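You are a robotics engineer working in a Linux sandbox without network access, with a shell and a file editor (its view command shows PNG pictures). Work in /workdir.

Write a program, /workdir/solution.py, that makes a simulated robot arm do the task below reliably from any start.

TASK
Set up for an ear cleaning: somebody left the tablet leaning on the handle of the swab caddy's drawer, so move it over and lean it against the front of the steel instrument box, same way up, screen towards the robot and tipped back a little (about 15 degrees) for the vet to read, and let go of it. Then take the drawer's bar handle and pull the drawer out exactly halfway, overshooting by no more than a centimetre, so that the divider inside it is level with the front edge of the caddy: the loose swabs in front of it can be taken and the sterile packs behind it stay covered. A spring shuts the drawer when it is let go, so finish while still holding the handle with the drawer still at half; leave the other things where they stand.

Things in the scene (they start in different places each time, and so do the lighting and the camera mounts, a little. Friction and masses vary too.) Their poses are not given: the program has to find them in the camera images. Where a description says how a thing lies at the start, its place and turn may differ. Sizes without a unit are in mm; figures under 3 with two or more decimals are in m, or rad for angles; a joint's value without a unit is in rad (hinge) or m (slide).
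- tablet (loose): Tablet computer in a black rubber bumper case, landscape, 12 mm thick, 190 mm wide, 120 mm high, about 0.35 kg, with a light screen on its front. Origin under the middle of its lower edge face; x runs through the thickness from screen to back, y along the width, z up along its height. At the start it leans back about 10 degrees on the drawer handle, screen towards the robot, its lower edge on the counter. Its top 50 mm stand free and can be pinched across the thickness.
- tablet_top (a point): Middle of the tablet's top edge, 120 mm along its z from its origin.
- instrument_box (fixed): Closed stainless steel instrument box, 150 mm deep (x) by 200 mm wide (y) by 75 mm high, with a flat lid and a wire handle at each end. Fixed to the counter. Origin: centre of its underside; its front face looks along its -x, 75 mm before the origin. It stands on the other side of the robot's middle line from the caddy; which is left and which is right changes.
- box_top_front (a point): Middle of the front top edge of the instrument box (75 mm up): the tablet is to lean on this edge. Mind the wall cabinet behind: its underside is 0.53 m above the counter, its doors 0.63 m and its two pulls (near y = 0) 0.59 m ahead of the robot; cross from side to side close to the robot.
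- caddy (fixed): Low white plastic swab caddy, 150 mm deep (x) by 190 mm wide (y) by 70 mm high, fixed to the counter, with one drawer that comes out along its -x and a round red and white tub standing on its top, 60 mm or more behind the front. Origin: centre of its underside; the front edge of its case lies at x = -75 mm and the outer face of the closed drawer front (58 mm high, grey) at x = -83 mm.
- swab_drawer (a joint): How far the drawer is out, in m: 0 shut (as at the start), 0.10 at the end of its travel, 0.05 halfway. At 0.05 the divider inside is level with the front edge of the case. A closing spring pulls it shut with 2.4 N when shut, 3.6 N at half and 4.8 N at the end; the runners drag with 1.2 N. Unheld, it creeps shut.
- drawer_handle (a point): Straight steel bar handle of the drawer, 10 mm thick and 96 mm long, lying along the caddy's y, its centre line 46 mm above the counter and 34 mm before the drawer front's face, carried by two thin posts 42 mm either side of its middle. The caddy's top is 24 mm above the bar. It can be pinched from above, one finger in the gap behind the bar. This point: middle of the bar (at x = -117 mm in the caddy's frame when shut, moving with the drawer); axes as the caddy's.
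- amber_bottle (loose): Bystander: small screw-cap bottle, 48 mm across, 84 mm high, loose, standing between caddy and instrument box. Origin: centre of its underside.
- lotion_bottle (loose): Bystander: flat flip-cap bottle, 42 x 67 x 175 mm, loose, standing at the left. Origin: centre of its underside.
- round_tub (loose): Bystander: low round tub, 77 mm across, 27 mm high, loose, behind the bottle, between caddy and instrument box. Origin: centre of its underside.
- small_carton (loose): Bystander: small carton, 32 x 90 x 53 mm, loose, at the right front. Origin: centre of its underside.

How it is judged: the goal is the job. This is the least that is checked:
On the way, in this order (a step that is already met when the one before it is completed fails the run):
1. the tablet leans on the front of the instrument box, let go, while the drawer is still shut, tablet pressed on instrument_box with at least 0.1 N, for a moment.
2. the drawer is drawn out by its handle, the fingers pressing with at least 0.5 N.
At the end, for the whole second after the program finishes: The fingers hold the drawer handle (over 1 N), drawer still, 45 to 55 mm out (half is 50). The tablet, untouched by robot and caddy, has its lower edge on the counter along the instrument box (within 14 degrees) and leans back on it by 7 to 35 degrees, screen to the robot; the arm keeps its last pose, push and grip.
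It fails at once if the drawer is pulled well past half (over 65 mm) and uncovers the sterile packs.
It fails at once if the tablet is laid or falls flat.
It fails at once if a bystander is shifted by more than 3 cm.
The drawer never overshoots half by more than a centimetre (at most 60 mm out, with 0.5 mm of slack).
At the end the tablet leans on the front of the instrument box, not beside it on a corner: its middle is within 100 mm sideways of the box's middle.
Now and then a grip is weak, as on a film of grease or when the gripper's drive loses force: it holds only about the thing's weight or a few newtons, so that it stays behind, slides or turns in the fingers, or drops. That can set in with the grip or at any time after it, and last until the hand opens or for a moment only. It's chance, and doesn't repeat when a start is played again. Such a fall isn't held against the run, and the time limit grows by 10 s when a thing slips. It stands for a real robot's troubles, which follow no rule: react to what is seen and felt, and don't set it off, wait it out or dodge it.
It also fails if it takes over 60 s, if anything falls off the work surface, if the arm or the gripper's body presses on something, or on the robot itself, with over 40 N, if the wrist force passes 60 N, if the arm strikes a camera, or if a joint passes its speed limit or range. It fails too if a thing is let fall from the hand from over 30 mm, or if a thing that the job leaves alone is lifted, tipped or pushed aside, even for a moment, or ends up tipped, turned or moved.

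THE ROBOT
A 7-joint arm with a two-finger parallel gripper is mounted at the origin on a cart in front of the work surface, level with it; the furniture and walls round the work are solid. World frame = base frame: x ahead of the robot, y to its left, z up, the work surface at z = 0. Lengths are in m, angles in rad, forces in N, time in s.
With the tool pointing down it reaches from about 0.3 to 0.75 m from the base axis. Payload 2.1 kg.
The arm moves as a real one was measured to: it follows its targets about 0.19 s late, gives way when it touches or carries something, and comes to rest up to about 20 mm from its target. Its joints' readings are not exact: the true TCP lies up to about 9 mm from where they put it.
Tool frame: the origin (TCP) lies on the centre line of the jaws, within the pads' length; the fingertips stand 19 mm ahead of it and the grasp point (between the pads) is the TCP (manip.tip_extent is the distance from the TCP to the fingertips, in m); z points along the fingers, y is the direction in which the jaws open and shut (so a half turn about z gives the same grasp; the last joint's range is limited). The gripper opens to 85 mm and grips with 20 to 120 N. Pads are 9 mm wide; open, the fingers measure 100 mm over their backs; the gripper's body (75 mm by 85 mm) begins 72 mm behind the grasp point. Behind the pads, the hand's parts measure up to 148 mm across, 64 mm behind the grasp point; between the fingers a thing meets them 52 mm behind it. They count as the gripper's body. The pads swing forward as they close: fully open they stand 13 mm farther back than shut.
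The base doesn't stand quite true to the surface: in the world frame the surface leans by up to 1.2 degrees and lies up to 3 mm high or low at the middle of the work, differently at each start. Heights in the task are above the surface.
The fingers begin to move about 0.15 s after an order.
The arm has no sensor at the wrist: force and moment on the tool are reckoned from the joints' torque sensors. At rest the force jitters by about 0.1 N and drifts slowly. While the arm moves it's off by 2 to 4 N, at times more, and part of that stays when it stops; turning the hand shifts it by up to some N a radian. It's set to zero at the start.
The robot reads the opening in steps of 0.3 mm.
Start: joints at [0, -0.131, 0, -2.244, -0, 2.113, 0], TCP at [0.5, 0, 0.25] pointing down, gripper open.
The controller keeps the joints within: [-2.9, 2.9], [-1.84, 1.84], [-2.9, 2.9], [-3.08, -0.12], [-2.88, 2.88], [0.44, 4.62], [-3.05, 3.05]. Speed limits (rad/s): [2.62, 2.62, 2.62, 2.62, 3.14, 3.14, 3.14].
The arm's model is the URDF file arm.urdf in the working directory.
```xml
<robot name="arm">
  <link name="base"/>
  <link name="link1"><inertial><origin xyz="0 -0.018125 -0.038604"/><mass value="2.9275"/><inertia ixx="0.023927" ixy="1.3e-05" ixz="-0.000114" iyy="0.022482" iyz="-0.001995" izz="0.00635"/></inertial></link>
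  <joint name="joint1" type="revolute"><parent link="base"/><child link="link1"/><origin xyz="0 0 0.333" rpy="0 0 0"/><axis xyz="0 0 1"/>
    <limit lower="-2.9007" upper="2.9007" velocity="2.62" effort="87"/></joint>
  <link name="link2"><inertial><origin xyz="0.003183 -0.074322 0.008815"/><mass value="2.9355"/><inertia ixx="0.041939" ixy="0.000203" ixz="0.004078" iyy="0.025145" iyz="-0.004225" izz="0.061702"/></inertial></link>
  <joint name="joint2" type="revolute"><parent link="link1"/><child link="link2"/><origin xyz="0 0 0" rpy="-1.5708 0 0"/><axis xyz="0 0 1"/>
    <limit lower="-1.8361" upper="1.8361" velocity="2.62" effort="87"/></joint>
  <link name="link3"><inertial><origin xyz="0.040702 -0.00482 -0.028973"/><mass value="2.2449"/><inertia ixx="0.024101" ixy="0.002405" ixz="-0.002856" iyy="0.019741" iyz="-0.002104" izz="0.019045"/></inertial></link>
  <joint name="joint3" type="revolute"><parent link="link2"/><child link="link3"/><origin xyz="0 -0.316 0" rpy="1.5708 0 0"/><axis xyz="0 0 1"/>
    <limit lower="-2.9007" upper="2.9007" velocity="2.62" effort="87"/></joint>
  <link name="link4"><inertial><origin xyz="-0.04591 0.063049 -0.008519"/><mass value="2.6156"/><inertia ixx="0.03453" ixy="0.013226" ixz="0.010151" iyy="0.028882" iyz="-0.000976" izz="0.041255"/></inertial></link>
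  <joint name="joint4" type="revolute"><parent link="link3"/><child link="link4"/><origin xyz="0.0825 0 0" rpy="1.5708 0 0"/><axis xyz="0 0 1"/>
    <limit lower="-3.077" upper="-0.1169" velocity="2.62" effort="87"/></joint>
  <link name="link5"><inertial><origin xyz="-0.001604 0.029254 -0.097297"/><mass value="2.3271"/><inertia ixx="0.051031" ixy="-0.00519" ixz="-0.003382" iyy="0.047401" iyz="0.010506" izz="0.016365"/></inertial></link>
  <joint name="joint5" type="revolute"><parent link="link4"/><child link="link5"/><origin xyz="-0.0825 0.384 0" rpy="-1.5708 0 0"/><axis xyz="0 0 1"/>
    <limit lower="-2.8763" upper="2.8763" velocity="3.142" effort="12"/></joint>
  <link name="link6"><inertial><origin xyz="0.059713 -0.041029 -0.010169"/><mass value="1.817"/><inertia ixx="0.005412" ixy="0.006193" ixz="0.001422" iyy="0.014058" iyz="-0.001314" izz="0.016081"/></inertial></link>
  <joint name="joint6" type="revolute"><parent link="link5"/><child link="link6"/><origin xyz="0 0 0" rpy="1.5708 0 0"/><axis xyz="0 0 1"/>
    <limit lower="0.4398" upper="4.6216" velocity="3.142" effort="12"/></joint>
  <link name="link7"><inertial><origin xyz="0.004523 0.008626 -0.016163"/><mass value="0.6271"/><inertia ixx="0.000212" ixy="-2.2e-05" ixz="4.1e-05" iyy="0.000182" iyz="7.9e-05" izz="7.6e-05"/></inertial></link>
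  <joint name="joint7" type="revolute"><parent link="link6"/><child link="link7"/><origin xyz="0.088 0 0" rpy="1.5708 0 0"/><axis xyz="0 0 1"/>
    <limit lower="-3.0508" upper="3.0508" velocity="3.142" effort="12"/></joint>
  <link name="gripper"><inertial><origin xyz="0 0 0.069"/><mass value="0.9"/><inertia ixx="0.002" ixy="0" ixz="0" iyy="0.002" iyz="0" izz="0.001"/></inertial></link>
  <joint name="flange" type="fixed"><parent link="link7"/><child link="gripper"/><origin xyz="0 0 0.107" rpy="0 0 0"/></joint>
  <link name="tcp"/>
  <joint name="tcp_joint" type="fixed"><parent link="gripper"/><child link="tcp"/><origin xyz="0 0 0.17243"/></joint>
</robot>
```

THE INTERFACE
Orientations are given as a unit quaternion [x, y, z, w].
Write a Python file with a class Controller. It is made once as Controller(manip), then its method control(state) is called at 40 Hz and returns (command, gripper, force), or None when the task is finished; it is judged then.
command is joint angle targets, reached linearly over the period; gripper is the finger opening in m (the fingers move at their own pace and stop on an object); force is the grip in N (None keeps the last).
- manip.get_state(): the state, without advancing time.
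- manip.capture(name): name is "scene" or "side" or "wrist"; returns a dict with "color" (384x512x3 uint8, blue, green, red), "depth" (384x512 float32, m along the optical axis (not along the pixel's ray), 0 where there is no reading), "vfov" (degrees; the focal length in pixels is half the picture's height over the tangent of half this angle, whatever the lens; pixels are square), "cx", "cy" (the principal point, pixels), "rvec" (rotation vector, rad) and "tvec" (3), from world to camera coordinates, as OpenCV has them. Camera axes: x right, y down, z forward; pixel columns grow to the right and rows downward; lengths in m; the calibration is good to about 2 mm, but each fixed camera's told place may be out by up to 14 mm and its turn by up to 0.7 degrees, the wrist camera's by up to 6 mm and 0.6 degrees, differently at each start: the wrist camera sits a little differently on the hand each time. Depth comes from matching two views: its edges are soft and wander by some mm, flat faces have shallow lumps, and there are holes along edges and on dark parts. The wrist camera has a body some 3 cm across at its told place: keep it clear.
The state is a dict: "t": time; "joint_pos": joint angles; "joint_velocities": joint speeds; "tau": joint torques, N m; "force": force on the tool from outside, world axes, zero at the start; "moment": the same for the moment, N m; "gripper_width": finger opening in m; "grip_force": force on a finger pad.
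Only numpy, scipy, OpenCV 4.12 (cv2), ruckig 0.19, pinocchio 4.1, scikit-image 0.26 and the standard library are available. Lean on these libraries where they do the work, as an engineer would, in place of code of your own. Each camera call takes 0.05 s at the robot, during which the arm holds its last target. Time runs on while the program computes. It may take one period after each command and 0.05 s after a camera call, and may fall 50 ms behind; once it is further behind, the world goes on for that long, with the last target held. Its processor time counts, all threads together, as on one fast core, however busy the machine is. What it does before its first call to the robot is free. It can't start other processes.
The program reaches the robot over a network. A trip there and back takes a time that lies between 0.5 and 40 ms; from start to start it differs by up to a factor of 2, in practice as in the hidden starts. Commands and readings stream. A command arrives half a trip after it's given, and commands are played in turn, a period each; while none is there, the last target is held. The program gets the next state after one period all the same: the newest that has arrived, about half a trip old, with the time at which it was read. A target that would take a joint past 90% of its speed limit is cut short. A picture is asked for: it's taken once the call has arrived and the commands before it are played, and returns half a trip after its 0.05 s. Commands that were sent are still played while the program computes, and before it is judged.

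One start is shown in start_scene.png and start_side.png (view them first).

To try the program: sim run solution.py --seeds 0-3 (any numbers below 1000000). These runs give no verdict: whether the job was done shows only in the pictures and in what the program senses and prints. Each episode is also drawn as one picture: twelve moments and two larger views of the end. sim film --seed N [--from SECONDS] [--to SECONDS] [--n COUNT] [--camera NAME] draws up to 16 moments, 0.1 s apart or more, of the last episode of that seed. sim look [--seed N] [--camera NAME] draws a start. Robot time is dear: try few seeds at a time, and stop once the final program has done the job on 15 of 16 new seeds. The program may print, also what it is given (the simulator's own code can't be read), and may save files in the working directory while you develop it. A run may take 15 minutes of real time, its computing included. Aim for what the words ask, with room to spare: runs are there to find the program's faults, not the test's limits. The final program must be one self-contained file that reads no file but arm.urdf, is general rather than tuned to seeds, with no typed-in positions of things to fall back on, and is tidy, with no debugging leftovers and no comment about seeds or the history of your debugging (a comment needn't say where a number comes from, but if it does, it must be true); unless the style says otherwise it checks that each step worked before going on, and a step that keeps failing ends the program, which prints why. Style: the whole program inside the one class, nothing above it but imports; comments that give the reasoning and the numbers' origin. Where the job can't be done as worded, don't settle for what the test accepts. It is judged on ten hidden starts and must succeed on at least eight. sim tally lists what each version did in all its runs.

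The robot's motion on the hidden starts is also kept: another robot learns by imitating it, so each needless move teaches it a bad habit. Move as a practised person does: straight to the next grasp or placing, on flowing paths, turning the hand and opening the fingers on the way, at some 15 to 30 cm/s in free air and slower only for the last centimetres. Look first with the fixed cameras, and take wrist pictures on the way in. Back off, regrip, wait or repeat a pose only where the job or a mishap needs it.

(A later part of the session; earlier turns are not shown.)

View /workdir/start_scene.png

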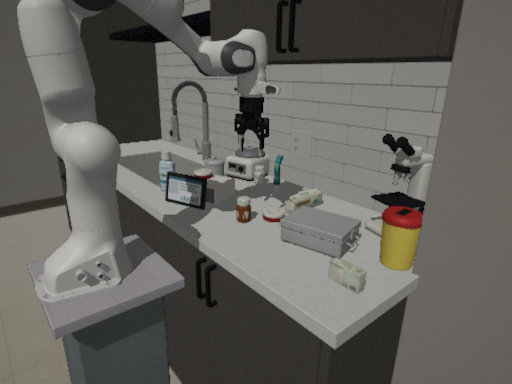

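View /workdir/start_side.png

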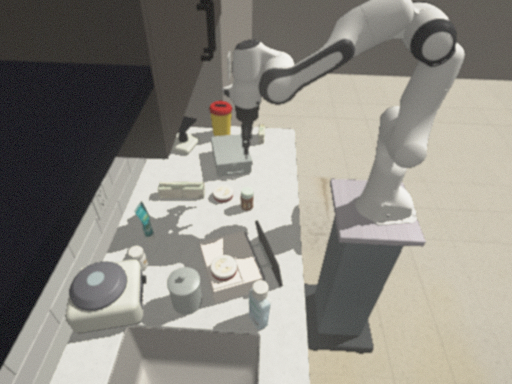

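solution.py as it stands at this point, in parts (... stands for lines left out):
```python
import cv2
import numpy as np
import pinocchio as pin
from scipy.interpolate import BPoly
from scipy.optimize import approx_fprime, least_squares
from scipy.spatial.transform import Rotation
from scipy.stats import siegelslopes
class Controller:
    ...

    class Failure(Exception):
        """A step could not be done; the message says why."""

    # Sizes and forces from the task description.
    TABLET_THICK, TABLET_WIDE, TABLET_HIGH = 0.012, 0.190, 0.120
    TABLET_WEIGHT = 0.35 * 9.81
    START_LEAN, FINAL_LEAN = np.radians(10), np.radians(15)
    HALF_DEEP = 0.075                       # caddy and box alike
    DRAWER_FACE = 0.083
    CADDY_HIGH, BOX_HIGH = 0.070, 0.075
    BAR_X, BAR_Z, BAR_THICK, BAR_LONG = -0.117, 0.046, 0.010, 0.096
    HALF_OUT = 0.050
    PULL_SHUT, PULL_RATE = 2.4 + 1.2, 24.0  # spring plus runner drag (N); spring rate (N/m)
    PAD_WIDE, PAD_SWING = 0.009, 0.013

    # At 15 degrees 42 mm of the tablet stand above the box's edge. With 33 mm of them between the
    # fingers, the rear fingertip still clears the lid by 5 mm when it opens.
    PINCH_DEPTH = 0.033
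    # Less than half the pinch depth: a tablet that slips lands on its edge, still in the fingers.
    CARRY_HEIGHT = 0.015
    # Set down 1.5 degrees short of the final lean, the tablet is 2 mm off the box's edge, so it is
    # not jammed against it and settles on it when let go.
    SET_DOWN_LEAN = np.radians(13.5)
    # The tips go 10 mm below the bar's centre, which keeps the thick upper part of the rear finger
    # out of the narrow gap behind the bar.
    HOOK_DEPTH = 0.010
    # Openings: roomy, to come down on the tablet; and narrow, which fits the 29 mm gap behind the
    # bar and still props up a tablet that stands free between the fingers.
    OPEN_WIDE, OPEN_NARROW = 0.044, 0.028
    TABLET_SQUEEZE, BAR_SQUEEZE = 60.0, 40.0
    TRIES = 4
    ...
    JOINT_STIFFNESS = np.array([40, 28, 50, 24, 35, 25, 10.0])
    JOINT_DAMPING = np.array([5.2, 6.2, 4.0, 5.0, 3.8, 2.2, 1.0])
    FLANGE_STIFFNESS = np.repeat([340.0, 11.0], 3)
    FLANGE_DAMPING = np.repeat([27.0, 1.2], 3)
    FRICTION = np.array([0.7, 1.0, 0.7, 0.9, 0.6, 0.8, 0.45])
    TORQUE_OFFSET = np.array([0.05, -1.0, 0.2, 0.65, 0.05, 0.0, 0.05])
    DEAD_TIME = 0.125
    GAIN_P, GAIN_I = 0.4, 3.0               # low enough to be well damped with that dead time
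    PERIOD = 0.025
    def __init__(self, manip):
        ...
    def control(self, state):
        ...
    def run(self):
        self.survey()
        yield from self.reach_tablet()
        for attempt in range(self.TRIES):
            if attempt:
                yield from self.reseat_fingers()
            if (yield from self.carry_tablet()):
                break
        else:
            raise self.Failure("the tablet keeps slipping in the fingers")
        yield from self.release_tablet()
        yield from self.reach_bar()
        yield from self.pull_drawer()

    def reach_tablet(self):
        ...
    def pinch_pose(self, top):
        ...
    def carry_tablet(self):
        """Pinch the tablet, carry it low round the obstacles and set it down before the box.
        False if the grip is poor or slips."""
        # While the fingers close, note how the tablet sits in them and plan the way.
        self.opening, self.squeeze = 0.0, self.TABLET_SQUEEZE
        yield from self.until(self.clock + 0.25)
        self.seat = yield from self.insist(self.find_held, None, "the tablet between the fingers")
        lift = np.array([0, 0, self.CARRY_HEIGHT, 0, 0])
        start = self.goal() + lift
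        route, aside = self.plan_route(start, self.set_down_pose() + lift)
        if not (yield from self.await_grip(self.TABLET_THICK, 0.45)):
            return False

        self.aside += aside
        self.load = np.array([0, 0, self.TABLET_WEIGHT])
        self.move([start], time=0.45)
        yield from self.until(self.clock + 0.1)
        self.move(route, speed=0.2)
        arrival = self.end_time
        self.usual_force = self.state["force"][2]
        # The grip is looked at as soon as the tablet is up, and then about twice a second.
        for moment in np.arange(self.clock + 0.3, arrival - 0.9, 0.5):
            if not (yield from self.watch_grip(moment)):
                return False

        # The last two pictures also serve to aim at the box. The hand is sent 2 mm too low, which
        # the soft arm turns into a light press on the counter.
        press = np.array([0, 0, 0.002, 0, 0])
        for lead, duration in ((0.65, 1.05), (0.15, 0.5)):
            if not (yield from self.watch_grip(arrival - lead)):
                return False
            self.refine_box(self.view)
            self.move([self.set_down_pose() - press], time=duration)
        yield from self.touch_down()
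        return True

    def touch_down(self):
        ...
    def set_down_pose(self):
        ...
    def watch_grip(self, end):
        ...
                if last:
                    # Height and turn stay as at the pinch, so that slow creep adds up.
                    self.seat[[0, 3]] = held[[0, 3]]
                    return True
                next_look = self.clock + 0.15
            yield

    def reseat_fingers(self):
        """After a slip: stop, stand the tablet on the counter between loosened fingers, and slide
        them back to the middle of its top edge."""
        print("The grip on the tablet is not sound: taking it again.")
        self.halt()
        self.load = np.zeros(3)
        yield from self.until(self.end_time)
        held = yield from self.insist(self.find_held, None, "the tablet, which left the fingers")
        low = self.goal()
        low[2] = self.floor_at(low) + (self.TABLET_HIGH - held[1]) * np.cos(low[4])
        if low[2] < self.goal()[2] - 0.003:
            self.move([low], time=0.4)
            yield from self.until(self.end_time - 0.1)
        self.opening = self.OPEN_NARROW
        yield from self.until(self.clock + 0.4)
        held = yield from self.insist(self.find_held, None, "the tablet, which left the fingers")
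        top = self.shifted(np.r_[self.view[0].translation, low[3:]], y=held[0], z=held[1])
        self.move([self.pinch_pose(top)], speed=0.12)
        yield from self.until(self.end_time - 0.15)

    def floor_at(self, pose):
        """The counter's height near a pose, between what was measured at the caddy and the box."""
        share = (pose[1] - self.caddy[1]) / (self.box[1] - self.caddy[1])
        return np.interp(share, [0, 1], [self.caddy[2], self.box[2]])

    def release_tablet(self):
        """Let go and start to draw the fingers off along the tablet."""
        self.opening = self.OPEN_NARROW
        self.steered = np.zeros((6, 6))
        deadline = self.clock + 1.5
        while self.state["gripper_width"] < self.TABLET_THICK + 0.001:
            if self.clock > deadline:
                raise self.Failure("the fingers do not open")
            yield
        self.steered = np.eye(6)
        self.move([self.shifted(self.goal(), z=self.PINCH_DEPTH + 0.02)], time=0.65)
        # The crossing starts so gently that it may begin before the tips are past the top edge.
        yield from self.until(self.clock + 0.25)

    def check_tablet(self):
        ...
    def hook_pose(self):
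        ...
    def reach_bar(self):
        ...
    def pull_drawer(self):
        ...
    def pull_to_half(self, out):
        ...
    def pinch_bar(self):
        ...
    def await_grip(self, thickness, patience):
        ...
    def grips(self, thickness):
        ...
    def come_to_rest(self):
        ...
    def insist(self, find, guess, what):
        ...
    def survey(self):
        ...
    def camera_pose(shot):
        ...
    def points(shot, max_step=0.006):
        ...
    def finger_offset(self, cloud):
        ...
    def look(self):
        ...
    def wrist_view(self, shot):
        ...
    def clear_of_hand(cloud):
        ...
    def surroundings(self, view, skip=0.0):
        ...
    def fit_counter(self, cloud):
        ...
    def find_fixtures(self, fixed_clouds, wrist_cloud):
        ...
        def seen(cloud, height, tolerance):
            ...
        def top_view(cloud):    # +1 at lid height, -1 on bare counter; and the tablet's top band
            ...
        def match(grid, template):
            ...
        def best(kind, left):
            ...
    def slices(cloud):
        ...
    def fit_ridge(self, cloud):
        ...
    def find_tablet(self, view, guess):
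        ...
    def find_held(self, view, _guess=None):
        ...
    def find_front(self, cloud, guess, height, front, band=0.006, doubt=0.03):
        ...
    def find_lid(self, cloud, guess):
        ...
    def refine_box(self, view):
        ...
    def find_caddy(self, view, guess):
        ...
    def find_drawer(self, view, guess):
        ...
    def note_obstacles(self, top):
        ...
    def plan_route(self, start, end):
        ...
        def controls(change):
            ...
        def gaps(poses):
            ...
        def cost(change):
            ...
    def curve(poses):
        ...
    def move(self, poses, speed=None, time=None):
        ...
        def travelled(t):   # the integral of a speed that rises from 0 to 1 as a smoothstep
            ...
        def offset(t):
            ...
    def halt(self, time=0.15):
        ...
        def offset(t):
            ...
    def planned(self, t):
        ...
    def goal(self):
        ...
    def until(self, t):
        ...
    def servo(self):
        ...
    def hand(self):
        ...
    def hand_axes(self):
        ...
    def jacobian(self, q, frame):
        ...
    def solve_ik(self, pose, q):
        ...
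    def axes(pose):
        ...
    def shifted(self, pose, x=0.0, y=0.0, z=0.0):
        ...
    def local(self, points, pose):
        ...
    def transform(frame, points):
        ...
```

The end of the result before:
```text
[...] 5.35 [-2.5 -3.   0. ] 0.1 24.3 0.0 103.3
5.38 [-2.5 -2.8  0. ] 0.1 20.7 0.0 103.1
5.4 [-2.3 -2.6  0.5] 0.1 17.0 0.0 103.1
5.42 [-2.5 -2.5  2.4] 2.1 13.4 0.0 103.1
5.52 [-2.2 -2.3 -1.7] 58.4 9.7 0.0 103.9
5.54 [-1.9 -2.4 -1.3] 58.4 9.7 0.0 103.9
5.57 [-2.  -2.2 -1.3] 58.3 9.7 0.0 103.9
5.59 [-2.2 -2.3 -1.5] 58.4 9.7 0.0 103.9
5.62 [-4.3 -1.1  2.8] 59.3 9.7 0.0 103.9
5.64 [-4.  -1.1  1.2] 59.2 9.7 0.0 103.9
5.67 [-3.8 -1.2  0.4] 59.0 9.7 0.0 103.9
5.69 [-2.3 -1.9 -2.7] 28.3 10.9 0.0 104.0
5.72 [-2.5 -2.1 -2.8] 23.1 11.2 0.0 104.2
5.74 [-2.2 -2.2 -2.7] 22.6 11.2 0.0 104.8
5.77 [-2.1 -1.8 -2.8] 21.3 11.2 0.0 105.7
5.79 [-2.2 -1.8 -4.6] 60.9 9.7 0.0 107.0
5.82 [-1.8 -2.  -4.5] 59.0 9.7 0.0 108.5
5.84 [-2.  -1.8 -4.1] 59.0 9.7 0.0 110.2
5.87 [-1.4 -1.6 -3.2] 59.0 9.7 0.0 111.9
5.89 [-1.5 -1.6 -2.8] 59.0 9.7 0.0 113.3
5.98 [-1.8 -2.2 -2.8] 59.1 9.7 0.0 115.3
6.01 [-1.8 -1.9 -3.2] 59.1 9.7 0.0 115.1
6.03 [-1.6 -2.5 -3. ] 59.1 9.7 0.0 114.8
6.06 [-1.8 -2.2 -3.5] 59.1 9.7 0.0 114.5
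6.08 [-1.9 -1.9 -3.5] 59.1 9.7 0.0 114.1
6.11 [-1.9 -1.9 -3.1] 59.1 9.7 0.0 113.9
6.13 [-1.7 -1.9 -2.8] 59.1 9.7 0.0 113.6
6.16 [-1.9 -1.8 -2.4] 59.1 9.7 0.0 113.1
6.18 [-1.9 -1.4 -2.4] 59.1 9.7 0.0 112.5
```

```bash
cd /workdir; python3 - <<'E'
s=open('solution.py').read()
def rep(a,b):
    global s
    assert s.count(a)==1,(s.count(a),a)
    s=s.replace(a,b)
def block(a,b,new):
    global s
    i=s.index(a);j=s.index(b,i);s=s[:i]+new+s[j:]
block('    def reseat_fingers','    def release_tablet','''    def mend_grip(self):
        """Stop and look. Unless the tablet still sits firm and well, stand it on the counter
        between loosened fingers and slide them back to the middle of its top edge."""
        self.halt()
        yield from self.until(self.end_time)
        lost = "the tablet, which has left the fingers"
        left, up, turn, _ = yield from self.insist(self.find_held, None, lost)
        deep = up + self.manip.tip_extent > self.PINCH_DEPTH - 0.006
        if self.grips(self.TABLET_THICK) and deep and abs(left) < 0.01 and abs(turn) < 0.05:
            print("The grip on the tablet wavered but holds: going on.")
            return
        print("The grip on the tablet is not sound: taking it again.")
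        low = self.at_height(self.goal(), up, 0.001)
        drop = self.goal()[2] - low[2]
        if drop > 0.003:
            self.move([low], time=0.3 + 35 * drop)
            yield from self.until(self.end_time - 0.1)
        self.load = np.zeros(3)
        self.opening = self.OPEN_NARROW
        yield from self.until(self.clock + 0.4)
        left, up, _, _ = yield from self.insist(self.find_held, None, lost)
        top = self.shifted(np.r_[self.view[0].translation, low[3:]], y=left, z=up)
        self.move([self.pinch_pose(top)], speed=0.12)
        yield from self.until(self.end_time - 0.15)

    def at_height(self, pose, up, clearance):
        """The hand's pose raised or lowered so that a tablet whose top is `up` above the TCP
        clears the counter, whose level is known at the caddy and at the box, by `clearance`."""
        share = (pose[1] - self.caddy[1]) / (self.box[1] - self.caddy[1])
        floor = np.interp(share, [0, 1], [self.caddy[2], self.box[2]])
        foot = self.shifted(pose, x=self.TABLET_THICK / 2, z=up - self.TABLET_HIGH)
        return pose + [0, 0, floor + clearance - foot[2], 0, 0]

''')
rep('self.reseat_fingers()','self.mend_grip()')
rep('''        lift = np.array([0, 0, self.CARRY_HEIGHT, 0, 0])
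        start = self.goal() + lift
        route, aside = self.plan_route(start, self.set_down_pose() + lift)
''','''        start, end = (self.at_height(pose, self.seat[1], self.CARRY_HEIGHT)
                      for pose in (self.goal(), self.set_down_pose()))
        route, aside = self.plan_route(start, end)
''')
rep('TRIES = 4','TRIES = 5')
rep('''    START_LEAN, FINAL_LEAN = np.radians(10), np.radians(15)
''','''    START_LEAN = np.radians(10)
''')
block('    # Set down 1.5 degrees','    # The tips go','''    # The lean, as the scene camera measured it, comes out about a degree below the aim: 16 for 15.
    # Held 1.5 degrees more upright than that, the tablet is set down 2 mm off the box's edge,
    # so it is not jammed against it and settles on it when let go.
    FINAL_LEAN, SET_DOWN_LEAN = np.radians(16), np.radians(14.5)
''')
open('solution.py','w').write(s)
E
cat solution.py; awk 'length>100{print FILENAME": "FNR}' solution.py
```

```text
import cv2
import numpy as np
import pinocchio as pin
from scipy.interpolate import BPoly
from scipy.optimize import approx_fprime, least_squares
from scipy.spatial.transform import Rotation
from scipy.stats import siegelslopes


class Controller:
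    """Moves the tablet from the drawer handle to the instrument box, then holds the drawer at half.

    The job is a generator, run(), which control() advances by one period at a time.
    All geometry is in the counter frame: the base frame, levelled on the counter.
    A pose is [x, y, z, yaw, lean]: yaw turns the x axis (a thing's front-to-back direction)
    about the vertical, and lean tips the z axis backwards. The hand uses the same five numbers,
    with its jaws along that x and its fingers pointing down that z.
    """

    class Failure(Exception):
        """A step could not be done; the message says why."""

    # Sizes and forces from the task description.
    TABLET_THICK, TABLET_WIDE, TABLET_HIGH = 0.012, 0.190, 0.120
    TABLET_WEIGHT = 0.35 * 9.81
    START_LEAN = np.radians(10)
    HALF_DEEP = 0.075                       # caddy and box alike
    DRAWER_FACE = 0.083
    CADDY_HIGH, BOX_HIGH = 0.070, 0.075
    BAR_X, BAR_Z, BAR_THICK, BAR_LONG = -0.117, 0.046, 0.010, 0.096
    HALF_OUT = 0.050
    PULL_SHUT, PULL_RATE = 2.4 + 1.2, 24.0  # spring plus runner drag (N); spring rate (N/m)
    PAD_WIDE, PAD_SWING = 0.009, 0.013

    # At 15 degrees 42 mm of the tablet stand above the box's edge. With 33 mm of them between the
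    # fingers, the rear fingertip still clears the lid by 5 mm when it opens.
    PINCH_DEPTH = 0.033
    # Less than half the pinch depth: a tablet that slips lands on its edge, still in the fingers.
    CARRY_HEIGHT = 0.015
    # The lean, as the scene camera measured it, comes out about a degree below the aim: 16 for 15.
    # Held 1.5 degrees more upright than that, the tablet is set down 2 mm off the box's edge,
    # so it is not jammed against it and settles on it when let go.
    FINAL_LEAN, SET_DOWN_LEAN = np.radians(16), np.radians(14.5)
    # The tips go 10 mm below the bar's centre, which keeps the thick upper part of the rear finger
    # out of the narrow gap behind the bar.
    HOOK_DEPTH = 0.010
    # Openings: roomy, to come down on the tablet; and narrow, which fits the 29 mm gap behind the
    # bar and still props up a tablet that stands free between the fingers.
    OPEN_WIDE, OPEN_NARROW = 0.044, 0.028
    TABLET_SQUEEZE, BAR_SQUEEZE = 60.0, 40.0
    TRIES = 5

    # Model of the arm's servo, rounded from fits to logged free-air moves: springs and dampers
    # at the joints and at the flange, dry friction, a steady torque offset and a dead time.
    JOINT_STIFFNESS = np.array([40, 28, 50, 24, 35, 25, 10.0])
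    JOINT_DAMPING = np.array([5.2, 6.2, 4.0, 5.0, 3.8, 2.2, 1.0])
    FLANGE_STIFFNESS = np.repeat([340.0, 11.0], 3)
    FLANGE_DAMPING = np.repeat([27.0, 1.2], 3)
    FRICTION = np.array([0.7, 1.0, 0.7, 0.9, 0.6, 0.8, 0.45])
    TORQUE_OFFSET = np.array([0.05, -1.0, 0.2, 0.65, 0.05, 0.0, 0.05])
    DEAD_TIME = 0.125
    GAIN_P, GAIN_I = 0.4, 3.0               # low enough to be well damped with that dead time
    PERIOD = 0.025

    def __init__(self, manip):
        self.manip = manip
        self.model = pin.buildModelFromUrdf("arm.urdf")
        self.data = self.model.createData()
        self.tcp_id = self.model.getFrameId("tcp")
        self.flange_id = self.model.getFrameId("gripper")
        self.level = pin.SE3.Identity()     # base frame -> counter frame
        self.clock = 0.0
        self.moves = []                     # overlapping moves, each a function time -> offset
        self.end_time = 0.0                 # when the last of them is over
        self.history = []                   # recent (time, planned joints, planned joint speeds)
        self.trim = np.zeros(7)             # integral of the joint error
        self.steered = np.eye(6)            # the directions in which that error is corrected
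        self.load = np.zeros(3)             # force the hand is expected to exert
        self.borne = np.zeros(3)            # the same, faded in and out
        self.opening, self.squeeze = 0.085, self.TABLET_SQUEEZE
        self.aside = 0.0                    # where along the box's front the tablet is to stand
        self.job = self.run()

    def control(self, state):
        self.state = state
        self.clock = max(self.clock + self.PERIOD, state["t"])
        try:
            next(self.job)
        except StopIteration:
            return None
        except self.Failure as why:
            print(f"Stopped: {why}")
            return None
        return self.servo(), self.opening, self.squeeze

    # ------------------------------------------------------------------ the job

    def run(self):
        self.survey()
        yield from self.reach_tablet()
        for attempt in range(self.TRIES):
            if attempt:
                yield from self.mend_grip()
            if (yield from self.carry_tablet()):
                break
        else:
            raise self.Failure("the tablet keeps slipping in the fingers")
        yield from self.release_tablet()
        yield from self.reach_bar()
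        yield from self.pull_drawer()

    def reach_tablet(self):
        """Swing over the tablet and down around its top edge, aiming by two pictures on the way."""
        # The tablet rests on the bar, which puts the middle of its top edge about above the bar.
        top = self.shifted(self.caddy, x=self.BAR_X, z=self.TABLET_HIGH)
        top[4] = self.START_LEAN
        rise = self.PINCH_DEPTH + 0.027
        self.opening = self.OPEN_WIDE
        self.move([self.shifted(self.pinch_pose(top), z=rise)], speed=0.25)
        # The descent starts as the swing slows, and the fingertips reach the top edge only when
        # the swing and the first picture's correction are over.
        yield from self.until(self.end_time - 0.7)
        top = yield from self.insist(self.find_tablet, top, "the tablet")
        self.move([self.shifted(self.pinch_pose(top), z=rise)], time=0.5)
        self.move([self.pinch_pose(top)], time=1.15)
        yield from self.until(self.clock + 0.45)
        top = yield from self.insist(self.find_tablet, top, "the tablet")
        self.move([self.pinch_pose(top)], time=0.4)
        self.note_obstacles(top)

        # The tablet shows where the bar is, to within a few millimetres, for the way back.
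        across = self.local(self.caddy[:3], top)[1]
        self.caddy = self.shifted(np.r_[top[:4], 0.0], x=-self.BAR_X - 0.002, y=across,
                                  z=0.001 - self.TABLET_HIGH)
        yield from self.until(self.end_time - 0.2)

    def pinch_pose(self, top):
        return self.shifted(top, z=self.manip.tip_extent - self.PINCH_DEPTH)

    def carry_tablet(self):
        """Pinch the tablet, carry it low round the obstacles and set it down before the box.
        False if the grip is poor or slips."""
        # While the fingers close, note how the tablet sits in them and plan the way.
        self.opening, self.squeeze = 0.0, self.TABLET_SQUEEZE
        yield from self.until(self.clock + 0.25)
        self.seat = yield from self.insist(self.find_held, None, "the tablet between the fingers")
        start, end = (self.at_height(pose, self.seat[1], self.CARRY_HEIGHT)
                      for pose in (self.goal(), self.set_down_pose()))
        route, aside = self.plan_route(start, end)
        if not (yield from self.await_grip(self.TABLET_THICK, 0.45)):
            return False

        self.aside += aside
        self.load = np.array([0, 0, self.TABLET_WEIGHT])
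        self.move([start], time=0.45)
        yield from self.until(self.clock + 0.1)
        self.move(route, speed=0.2)
        arrival = self.end_time
        self.usual_force = self.state["force"][2]
        # The grip is looked at as soon as the tablet is up, and then about twice a second.
        for moment in np.arange(self.clock + 0.3, arrival - 0.9, 0.5):
            if not (yield from self.watch_grip(moment)):
                return False

        # The last two pictures also serve to aim at the box. The hand is sent 2 mm too low, which
        # the soft arm turns into a light press on the counter.
        press = np.array([0, 0, 0.002, 0, 0])
        for lead, duration in ((0.65, 1.05), (0.15, 0.5)):
            if not (yield from self.watch_grip(arrival - lead)):
                return False
            self.refine_box(self.view)
            self.move([self.set_down_pose() - press], time=duration)
        yield from self.touch_down()
        return True

    def touch_down(self):
        """Hand the weight over to the counter, and wait until the hand is down or feels it push."""
        yield from self.until(self.end_time - 0.15)
        self.load = np.zeros(3)
        level, deadline = self.set_down_pose()[2], self.end_time + 1.0
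        while (self.hand().translation[2] > level + 0.002 and self.clock < deadline
               and self.state["force"][2] < self.usual_force + 1.5 * self.TABLET_WEIGHT):
            yield
        if self.hand().translation[2] > level + 0.01:
            raise self.Failure("the tablet does not come down to the counter in front of the box")

    def set_down_pose(self):
        """The hand's pose with the held tablet's rear lower edge at its place before the box."""
        foot = self.shifted(self.box, x=-self.HALF_DEEP - self.BOX_HIGH * np.tan(self.FINAL_LEAN))
        foot[4] = self.SET_DOWN_LEAN
        left, up, _, skew = self.seat
        pose = self.shifted(foot, -self.TABLET_THICK / 2, self.aside - left, self.TABLET_HIGH - up)
        pose[3] -= skew
        return pose

    def watch_grip(self, end):
        """Go on until `end`, then check by a picture that the tablet has not slipped.

        In motion the force reading wanders by 2 N, so a small lightening only calls for an early
        picture. Losing the whole weight, or the pads' pressure, is a slip for certain.
        """
        next_look = self.clock + 0.1
        while True:
            lighter = self.state["force"][2] - self.usual_force
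            self.usual_force += 0.05 * lighter
            if lighter > self.TABLET_WEIGHT or not self.grips(self.TABLET_THICK):
                return False
            last = self.clock >= end
            if last or (lighter > 2.0 and self.clock >= next_look):
                held = self.find_held((yield from self.look()))
                if held is None:
                    return False
                sunk, turned = abs(held - self.seat)[1:3]
                # Half the carrying height, lost at the middle or at a corner, counts as a slip.
                if sunk + turned * self.TABLET_WIDE / 2 > self.CARRY_HEIGHT / 2:
                    return False
                if last:
                    # Height and turn stay as at the pinch, so that slow creep adds up.
                    self.seat[[0, 3]] = held[[0, 3]]
                    return True
                next_look = self.clock + 0.15
            yield

    def mend_grip(self):
        """Stop and look. Unless the tablet still sits firm and well, stand it on the counter
        between loosened fingers and slide them back to the middle of its top edge."""
        self.halt()
        yield from self.until(self.end_time)
        lost = "the tablet, which has left the fingers"
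        left, up, turn, _ = yield from self.insist(self.find_held, None, lost)
        deep = up + self.manip.tip_extent > self.PINCH_DEPTH - 0.006
        if self.grips(self.TABLET_THICK) and deep and abs(left) < 0.01 and abs(turn) < 0.05:
            print("The grip on the tablet wavered but holds: going on.")
            return
        print("The grip on the tablet is not sound: taking it again.")
        low = self.at_height(self.goal(), up, 0.001)
        drop = self.goal()[2] - low[2]
        if drop > 0.003:
            self.move([low], time=0.3 + 35 * drop)
            yield from self.until(self.end_time - 0.1)
        self.load = np.zeros(3)
        self.opening = self.OPEN_NARROW
        yield from self.until(self.clock + 0.4)
        left, up, _, _ = yield from self.insist(self.find_held, None, lost)
        top = self.shifted(np.r_[self.view[0].translation, low[3:]], y=left, z=up)
        self.move([self.pinch_pose(top)], speed=0.12)
        yield from self.until(self.end_time - 0.15)

    def at_height(self, pose, up, clearance):
        """The hand's pose raised or lowered so that a tablet whose top is `up` above the TCP
        clears the counter, whose level is known at the caddy and at the box, by `clearance`."""
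        share = (pose[1] - self.caddy[1]) / (self.box[1] - self.caddy[1])
        floor = np.interp(share, [0, 1], [self.caddy[2], self.box[2]])
        foot = self.shifted(pose, x=self.TABLET_THICK / 2, z=up - self.TABLET_HIGH)
        return pose + [0, 0, floor + clearance - foot[2], 0, 0]

    def release_tablet(self):
        """Let go and start to draw the fingers off along the tablet."""
        self.opening = self.OPEN_NARROW
        self.steered = np.zeros((6, 6))
        deadline = self.clock + 1.5
        while self.state["gripper_width"] < self.TABLET_THICK + 0.001:
            if self.clock > deadline:
                raise self.Failure("the fingers do not open")
            yield
        self.steered = np.eye(6)
        self.move([self.shifted(self.goal(), z=self.PINCH_DEPTH + 0.02)], time=0.65)
        # The crossing starts so gently that it may begin before the tips are past the top edge.
        yield from self.until(self.clock + 0.25)

    def check_tablet(self):
        """Make sure, from just above it, that the tablet has settled on the box's edge."""
        guess = self.shifted(self.box, 0.005 - self.HALF_DEEP, self.aside, self.TABLET_HIGH)
        guess[4] = self.FINAL_LEAN
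        top = yield from self.insist(self.find_tablet, guess, "the tablet at the box")
        # Leaning on the edge by 10 to 30 degrees, the top's middle is 2 to 12 mm behind it;
        # standing free on the same spot, it would be 26 mm before it.
        behind = self.local(top[:3], self.box)[0] + self.HALF_DEEP
        if not -0.008 < behind < 0.018:
            raise self.Failure("the tablet does not lean on the box's edge")

    def hook_pose(self):
        """The hand's pose on the bar of the shut drawer."""
        return self.shifted(self.caddy, x=self.BAR_X,
                            z=self.BAR_Z - self.HOOK_DEPTH + self.manip.tip_extent)

    def reach_bar(self):
        """Cross to the caddy, with a look back at the tablet, and come down astride the bar."""
        # The hand keeps its height, which is above the tablet and the bottle and below the wall
        # cabinet, until it is half way; it straightens early and bows towards the robot.
        start, rise = self.goal(), 0.06
        above = self.shifted(self.hook_pose(), z=rise)
        via = np.linspace(start, above, 4)[1:3]
        via[:, 0] -= 0.03
< truncated lines 295-556 >
... Returns its x and z at y = 0, their slopes along y, and the y of its end nearest the
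        robot's middle line; None if too little of it is seen.
        """
        crest = []
        for part in self.slices(cloud):
            part = part[part[:, 2] > np.percentile(part[:, 2], 90) - 0.003]
            crest.append([np.percentile(part[:, 0], [3, 97]).mean(), part[:, 1].mean(),
                          np.median(part[:, 2])])
        if len(crest) < 4:
            return None
        x, y, z = np.transpose(crest)
        (x_slope, x0), (z_slope, z0) = siegelslopes(x, y), siegelslopes(z, y)
        x, y, z = cloud.T
        on = (abs(x - x0 - x_slope * y) < 0.008) & (abs(z - z0 - z_slope * y) < 0.004)
        if on.sum() < 50:
            return None
        return x0, z0, x_slope, z_slope, self.side * np.percentile(self.side * y[on], 0.3)

    def find_tablet(self, view, guess):
        """The pose of the middle of the tablet's top edge, near a guess."""
        cloud = self.local(self.surroundings(view), guess)
        x, y, z = cloud.T
        inward = -self.side * y
        ridge = self.fit_ridge(
            cloud[(abs(x) < 0.045) & (inward > -0.06) & (inward < 0.14) & (abs(z) < 0.016)])
        if ridge is None:
            return None
        x0, z0, x_slope, z_slope, end = ridge
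        middle = end + self.side * self.TABLET_WIDE / 2
        top = self.shifted(guess, x0 + x_slope * middle, middle, z0 + z_slope * middle)
        top[3] -= np.arctan(x_slope)
        return top

    def find_held(self, view, _guess=None):
        """How the tablet sits between the fingers, or None if it is not there: how far the middle
        of its top edge is to the left of and above the TCP, how it is turned in its own plane,
        and how it is skewed across the narrow pads."""
        cloud = view[1] @ self.hand_axes().T
        x, _, z = cloud.T
        edge = self.clear_of_hand(view[1]) & (abs(x) < 0.02) & (abs(z) < 0.035)
        ridge = self.fit_ridge(cloud[edge])
        if ridge is None or abs(ridge[4]) < 0.05:
            # It has slid away from the camera: add the strip that shows between the pads.
            ridge = self.fit_ridge(cloud[edge | ((abs(x) < 0.0035) & (abs(z) < 0.035))])
        if ridge is None:
            return None
        _, z0, x_slope, z_slope, end = ridge
        return np.array([end + self.side * self.TABLET_WIDE / 2, z0, z_slope, -x_slope])

    def find_front(self, cloud, guess, height, front, band=0.006, doubt=0.03):
        """Refine a fixture's pose from the edge of its flat top, `front` m before its centre and
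        up to `doubt` before the guess. What is less than `band` lower counts as part of the top."""
        cloud = self.local(cloud, guess)
        x, y, z = cloud.T
        near = ((x > -front - doubt) & (x < 0.035 - front) & (abs(y) < 0.075)
                & (abs(z - height) < 0.015))
        inside = near & (x > 0.02 - front)
        if inside.sum() < 200:
            return None
        top = np.median(z[inside])
        edge = [(np.partition(part[:, 0], 2)[2], part[:, 1].mean())
                for part in self.slices(cloud[near & (z > top - band) & (z < top + 0.003)])]
        if len(edge) < 8:
            return None
        x, y = np.transpose(edge)
        slope, x0 = siegelslopes(x, y)
        if np.median(abs(x - x0 - slope * y)) > 0.0015 or abs(slope) > 0.25:
            return None
        pose = self.shifted(guess, x=x0, z=top - height)
        pose[3] -= np.arctan(slope)
        return self.shifted(pose, x=front)

    def find_lid(self, cloud, guess):
        # The lid's edge is rounded: its flat part ends 2 mm short of the box's front.
        return self.find_front(cloud, guess, self.BOX_HIGH, self.HALF_DEEP - 0.002)

    def refine_box(self, view):
        """Update the box's pose from a view past the held tablet.

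        The tablet may hide up to 13 mm behind the plane of the jaws. An edge found that close
        could be the border of that blind strip, so the earlier pose is kept then.
        """
        hand = view[0]
        box = self.find_lid(self.surroundings(view, skip=0.009), self.box)
        if box is not None:
            edge = self.shifted(box, x=-self.HALF_DEEP, z=self.BOX_HIGH)[:3]
            if self.side * hand.actInv(edge)[1] > 0.016:
                self.box = box

    def find_caddy(self, view, guess):
        """The caddy's pose from the shut drawer's front, whose top is 3 mm below the case's, and
        then, front to back, from the bar itself."""
        cloud = self.surroundings(view)
        caddy = self.find_front(cloud, guess, self.CADDY_HIGH, self.DRAWER_FACE)
        if caddy is None:
            return None
        x, y, z = self.local(cloud, caddy).T
        # The bar's upper side, between its posts.
        bar = x[(abs(x - self.BAR_X) < 0.01) & (abs(y) < 0.028)
                & (abs(z - self.BAR_Z - self.BAR_THICK / 2) < 0.004)]
        return self.shifted(caddy, x=np.median(bar) - self.BAR_X) if len(bar) > 30 else caddy

    def find_drawer(self, view, guess):
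        """How far the drawer is out, from its front panel and the case's edge in one and the same
        picture, so that no calibration enters."""
        cloud = self.surroundings(view)
        caddy = self.find_front(cloud, guess, self.CADDY_HIGH, self.HALF_DEEP,
                                band=0.0025, doubt=0.01)
        if caddy is None:
            return None
        x, y, z = self.local(cloud, caddy).T
        # Of the drawer only the panel's top edge comes within 5 mm of the case's height.
        panel = x[(x > -0.19) & (x < -0.002 - self.HALF_DEEP) & (abs(y) < 0.075)
                  & (abs(z - self.CADDY_HIGH) < 0.005)]
        if len(panel) < 100:
            return None
        return -(self.HALF_DEEP + self.DRAWER_FACE) / 2 - np.median(panel)

    def note_obstacles(self, top):
        """Keep, thinned to 6 mm, what the wrist camera has seen standing in the tablet's way."""
        cloud = np.vstack([self.first_cloud[::3], self.surroundings(self.view)[::5]])
        cloud = cloud[(cloud[:, 2] > 0.015) & (cloud[:, 2] < 0.15)]
        x, y, _ = self.local(cloud, top).T
        cloud = cloud[(abs(x) > 0.022) | (abs(y) > self.TABLET_WIDE / 2 + 0.015)]
        cells, counts = np.unique(np.round(cloud / 0.006).astype(int), axis=0, return_counts=True)
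        cells = cells[counts > 1]
        # The cells come sorted by x, and only the foremost in each patch of y and z can be met.
        cells = cells[np.unique(cells[:, 1:] // [1, 3], axis=0, return_index=True)[1]]
        # The bar hides behind the tablet, touching its back.
        bar = [self.shifted(top, (self.TABLET_THICK + self.BAR_THICK) / 2, y,
                            self.BAR_Z - self.TABLET_HIGH)[:3] for y in np.linspace(-0.06, 0.06, 9)]
        self.obstacles = np.vstack([cells * 0.006, bar])

    # ------------------------------------------------------------------ moving

    def plan_route(self, start, end):
        """A short, smooth curve on which the tablet passes in front of everything.

        It keeps 25 mm of room, tapering off where it leaves the handle and meets the box. If the
        bottle crowds the end, that may move a little along the box. Returns the control poses
        and that sideways shift.
        """
        obstacles = self.obstacles[self.obstacles[:, 0] < max(start[0], end[0]) + 0.08]
        obstacles = obstacles.astype(np.float32)
        straight = np.linspace(start, end, 6)
        share = (1 - np.cos(np.linspace(0, np.pi, 27)[1:-1])) / 2      # denser near the ends
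        basis = self.curve(np.eye(6))(share)
        room = np.minimum(0.025, 0.35 * np.minimum(share, 1 - share)
                          * np.linalg.norm((end - start)[:2]))

        def controls(change):
            poses = straight.copy()
            poses[1:5, [0, 1, 3]] += change[:12].reshape(4, 3) * [1, 1, 5]
            poses[5] = self.shifted(end, y=change[12])
            return poses

        def gaps(poses):
            """Distance from the tablet to the nearest obstacle; negative if that is in front."""
            poses = poses.astype(np.float32)
            dx, dy, dz = obstacles.T[:, None] - poses.T[:3, :, None]
            yaw, lean = poses.T[3:, :, None]
            behind = (np.cos(lean) * (dx * np.cos(yaw) + dy * np.sin(yaw)) - np.sin(lean) * dz
                      - self.TABLET_THICK / 2)
            beside = abs(dy * np.cos(yaw) - dx * np.sin(yaw)) - self.TABLET_WIDE / 2
            return np.maximum(behind, beside).min(axis=1, initial=1.0)

        def cost(change):
            poses = controls(change)
            bends = np.diff(poses[:, [0, 1, 3]] * [1, 1, 0.15], n=2, axis=0)
            crowding = np.maximum(room - gaps(basis @ poses), 0)
            return np.r_[bends.ravel(), 0.5 * change[:12], 4 * change[12], 12 * crowding]

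        guess = np.r_[np.tile([-0.05, 0, 0], 4), 0]
        change = least_squares(cost, guess, lambda at: approx_fprime(at, cost, 1e-4),
                               max_nfev=20, ftol=1e-3).x
        poses = controls(change)
        if (room - gaps(basis @ poses)).max() > 0.018:
            raise self.Failure("there is no clear way for the tablet to the box")
        return poses[1:], change[12]

    @staticmethod
    def curve(poses):
        """The Bezier curve with these control poses, over 0..1."""
        return BPoly(np.array(poses)[:, None, :], [0, 1])

    def move(self, poses, speed=None, time=None):
        """Add a move from the present goal along a Bezier curve to the last of `poses`.

        It starts now and is added on top of the moves still running, so corners are rounded and
        corrections blend in. It takes `time`, or cruises at `speed` between smooth ramps.
        """
        start = self.goal()
        path = self.curve([start, *poses])(np.linspace(0, 1, 400)) - start
        # A radian of turn counts as 0.15 m of travel.
        steps = np.linalg.norm(np.diff(path, axis=0) * [1, 1, 1, 0.15, 0.15], axis=1)
        along = np.r_[0, np.cumsum(steps + 1e-12)]
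        if time is None:
            ramp = float(np.clip(along[-1] / speed, 0.25, 0.7))
            time = ramp + max(along[-1] / speed, ramp)
        else:
            ramp = time / 2
        began = self.clock

        def travelled(t):   # the integral of a speed that rises from 0 to 1 as a smoothstep
            u = min(max(t / ramp, 0.0), 1.0)
            return ramp * (u ** 3 - u ** 4 / 2) + max(t - ramp, 0.0)

        def offset(t):
            t = min(t - began, time)
            share = (travelled(t) - travelled(t - time + ramp)) / (time - ramp)
            return np.array([np.interp(share * along[-1], along, column) for column in path.T])

        self.moves.append(offset)
        self.end_time = max(self.end_time, began + time)

    def halt(self, time=0.15):
        """Drop all moves and brake evenly from the present speed."""
        began, pose = self.clock, self.planned(self.clock)
        velocity = (pose - self.planned(began - self.PERIOD)) / self.PERIOD

        def offset(t):
            t = min(t - began, time)
            return velocity * (t - t * t / (2 * time))

        self.origin, self.moves, self.end_time = pose, [offset], began + time

    def planned(self, t):
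        return self.origin + sum(offset(t) for offset in self.moves)

    def goal(self):
        return self.planned(np.inf)

    def until(self, t):
        while self.clock < t:
            yield

    def servo(self):
        """Joint targets that make the soft, sticky arm follow the plan one dead time later."""
        then, q_then, v_then = self.history[-1]
        step = self.clock - then
        q = self.solve_ik(self.planned(self.clock), q_then)
        v = (q - q_then) / step
        self.history = self.history[-20:] + [(self.clock, q, v)]

        # Feed forward: stretch the servo's springs by just the torque that the move will take.
        flange, tcp = self.jacobian(q, self.flange_id), self.jacobian(q, self.tcp_id)
        self.borne += 0.3 * (self.load - self.borne)
        torque = (pin.crba(self.model, self.data, q) @ (v - v_then) / step
                  + self.JOINT_DAMPING * v + flange.T @ (self.FLANGE_DAMPING * (flange @ v))
                  + self.FRICTION * np.tanh(v / 0.025) + tcp[:3].T @ self.borne
                  + self.TORQUE_OFFSET * min(1.0, (self.clock - self.start_time) / 0.3))
        stiffness = np.diag(self.JOINT_STIFFNESS) + flange.T * self.FLANGE_STIFFNESS @ flange

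        # Feed back what is left, except in directions in which the hand rests on something.
        times, joints, _ = map(np.array, zip(*self.history))
        due = [np.interp(self.state["t"] - self.DEAD_TIME, times, row) for row in joints.T]
        error = due - self.state["joint_pos"]
        error -= np.linalg.pinv(tcp) @ (np.eye(6) - self.steered) @ tcp @ error
        self.trim = np.clip(self.trim + self.GAIN_I * self.PERIOD * error, -0.06, 0.06)
        return q + np.linalg.solve(stiffness, torque) + self.trim + self.GAIN_P * error

    # ------------------------------------------------------------------ geometry

    def hand(self):
        """The TCP's frame according to the joint readings."""
        pin.framesForwardKinematics(self.model, self.data, self.state["joint_pos"])
        return self.level * self.data.oMf[self.tcp_id]

    def hand_axes(self):
        """The tool's axes in those of the hand's pose."""
        return np.array([[0, self.side, 0], [self.side, 0, 0], [0, 0, -1.0]])

    def jacobian(self, q, frame):
        return pin.computeFrameJacobian(self.model, self.data, q, frame, pin.LOCAL_WORLD_ALIGNED)

    def solve_ik(self, pose, q):
        """Newton steps from nearby joints. Joint 3 stays put, which keeps the elbow up."""
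        goal = self.level.inverse() * pin.SE3(self.axes(pose) @ self.hand_axes(), pose[:3].copy())
        q, free = q.copy(), [0, 1, 3, 4, 5, 6]
        for _ in range(3):
            jacobian = self.jacobian(q, self.tcp_id)
            now = pin.updateFramePlacement(self.model, self.data, self.tcp_id)
            miss = np.r_[goal.translation - now.translation,
                         pin.log3(goal.rotation @ now.rotation.T)]
            q[free] += np.linalg.solve(jacobian[:, free], miss)
        if (q < self.model.lowerPositionLimit).any() or (q > self.model.upperPositionLimit).any():
            raise self.Failure("a pose is out of the arm's range")
        return q

    @staticmethod
    def axes(pose):
        return pin.rpy.rpyToMatrix(0.0, pose[4], pose[3])

    def shifted(self, pose, x=0.0, y=0.0, z=0.0):
        """A pose moved along its own axes."""
        return np.r_[pose[:3] + self.axes(pose) @ [x, y, z], pose[3:]]

    def local(self, points, pose):
        """Points in a pose's own axes."""
        return (points - pose[:3]) @ self.axes(pose)

    @staticmethod
    def transform(frame, points):
        return points @ frame.rotation.T + frame.translation
solution.py: 496
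```

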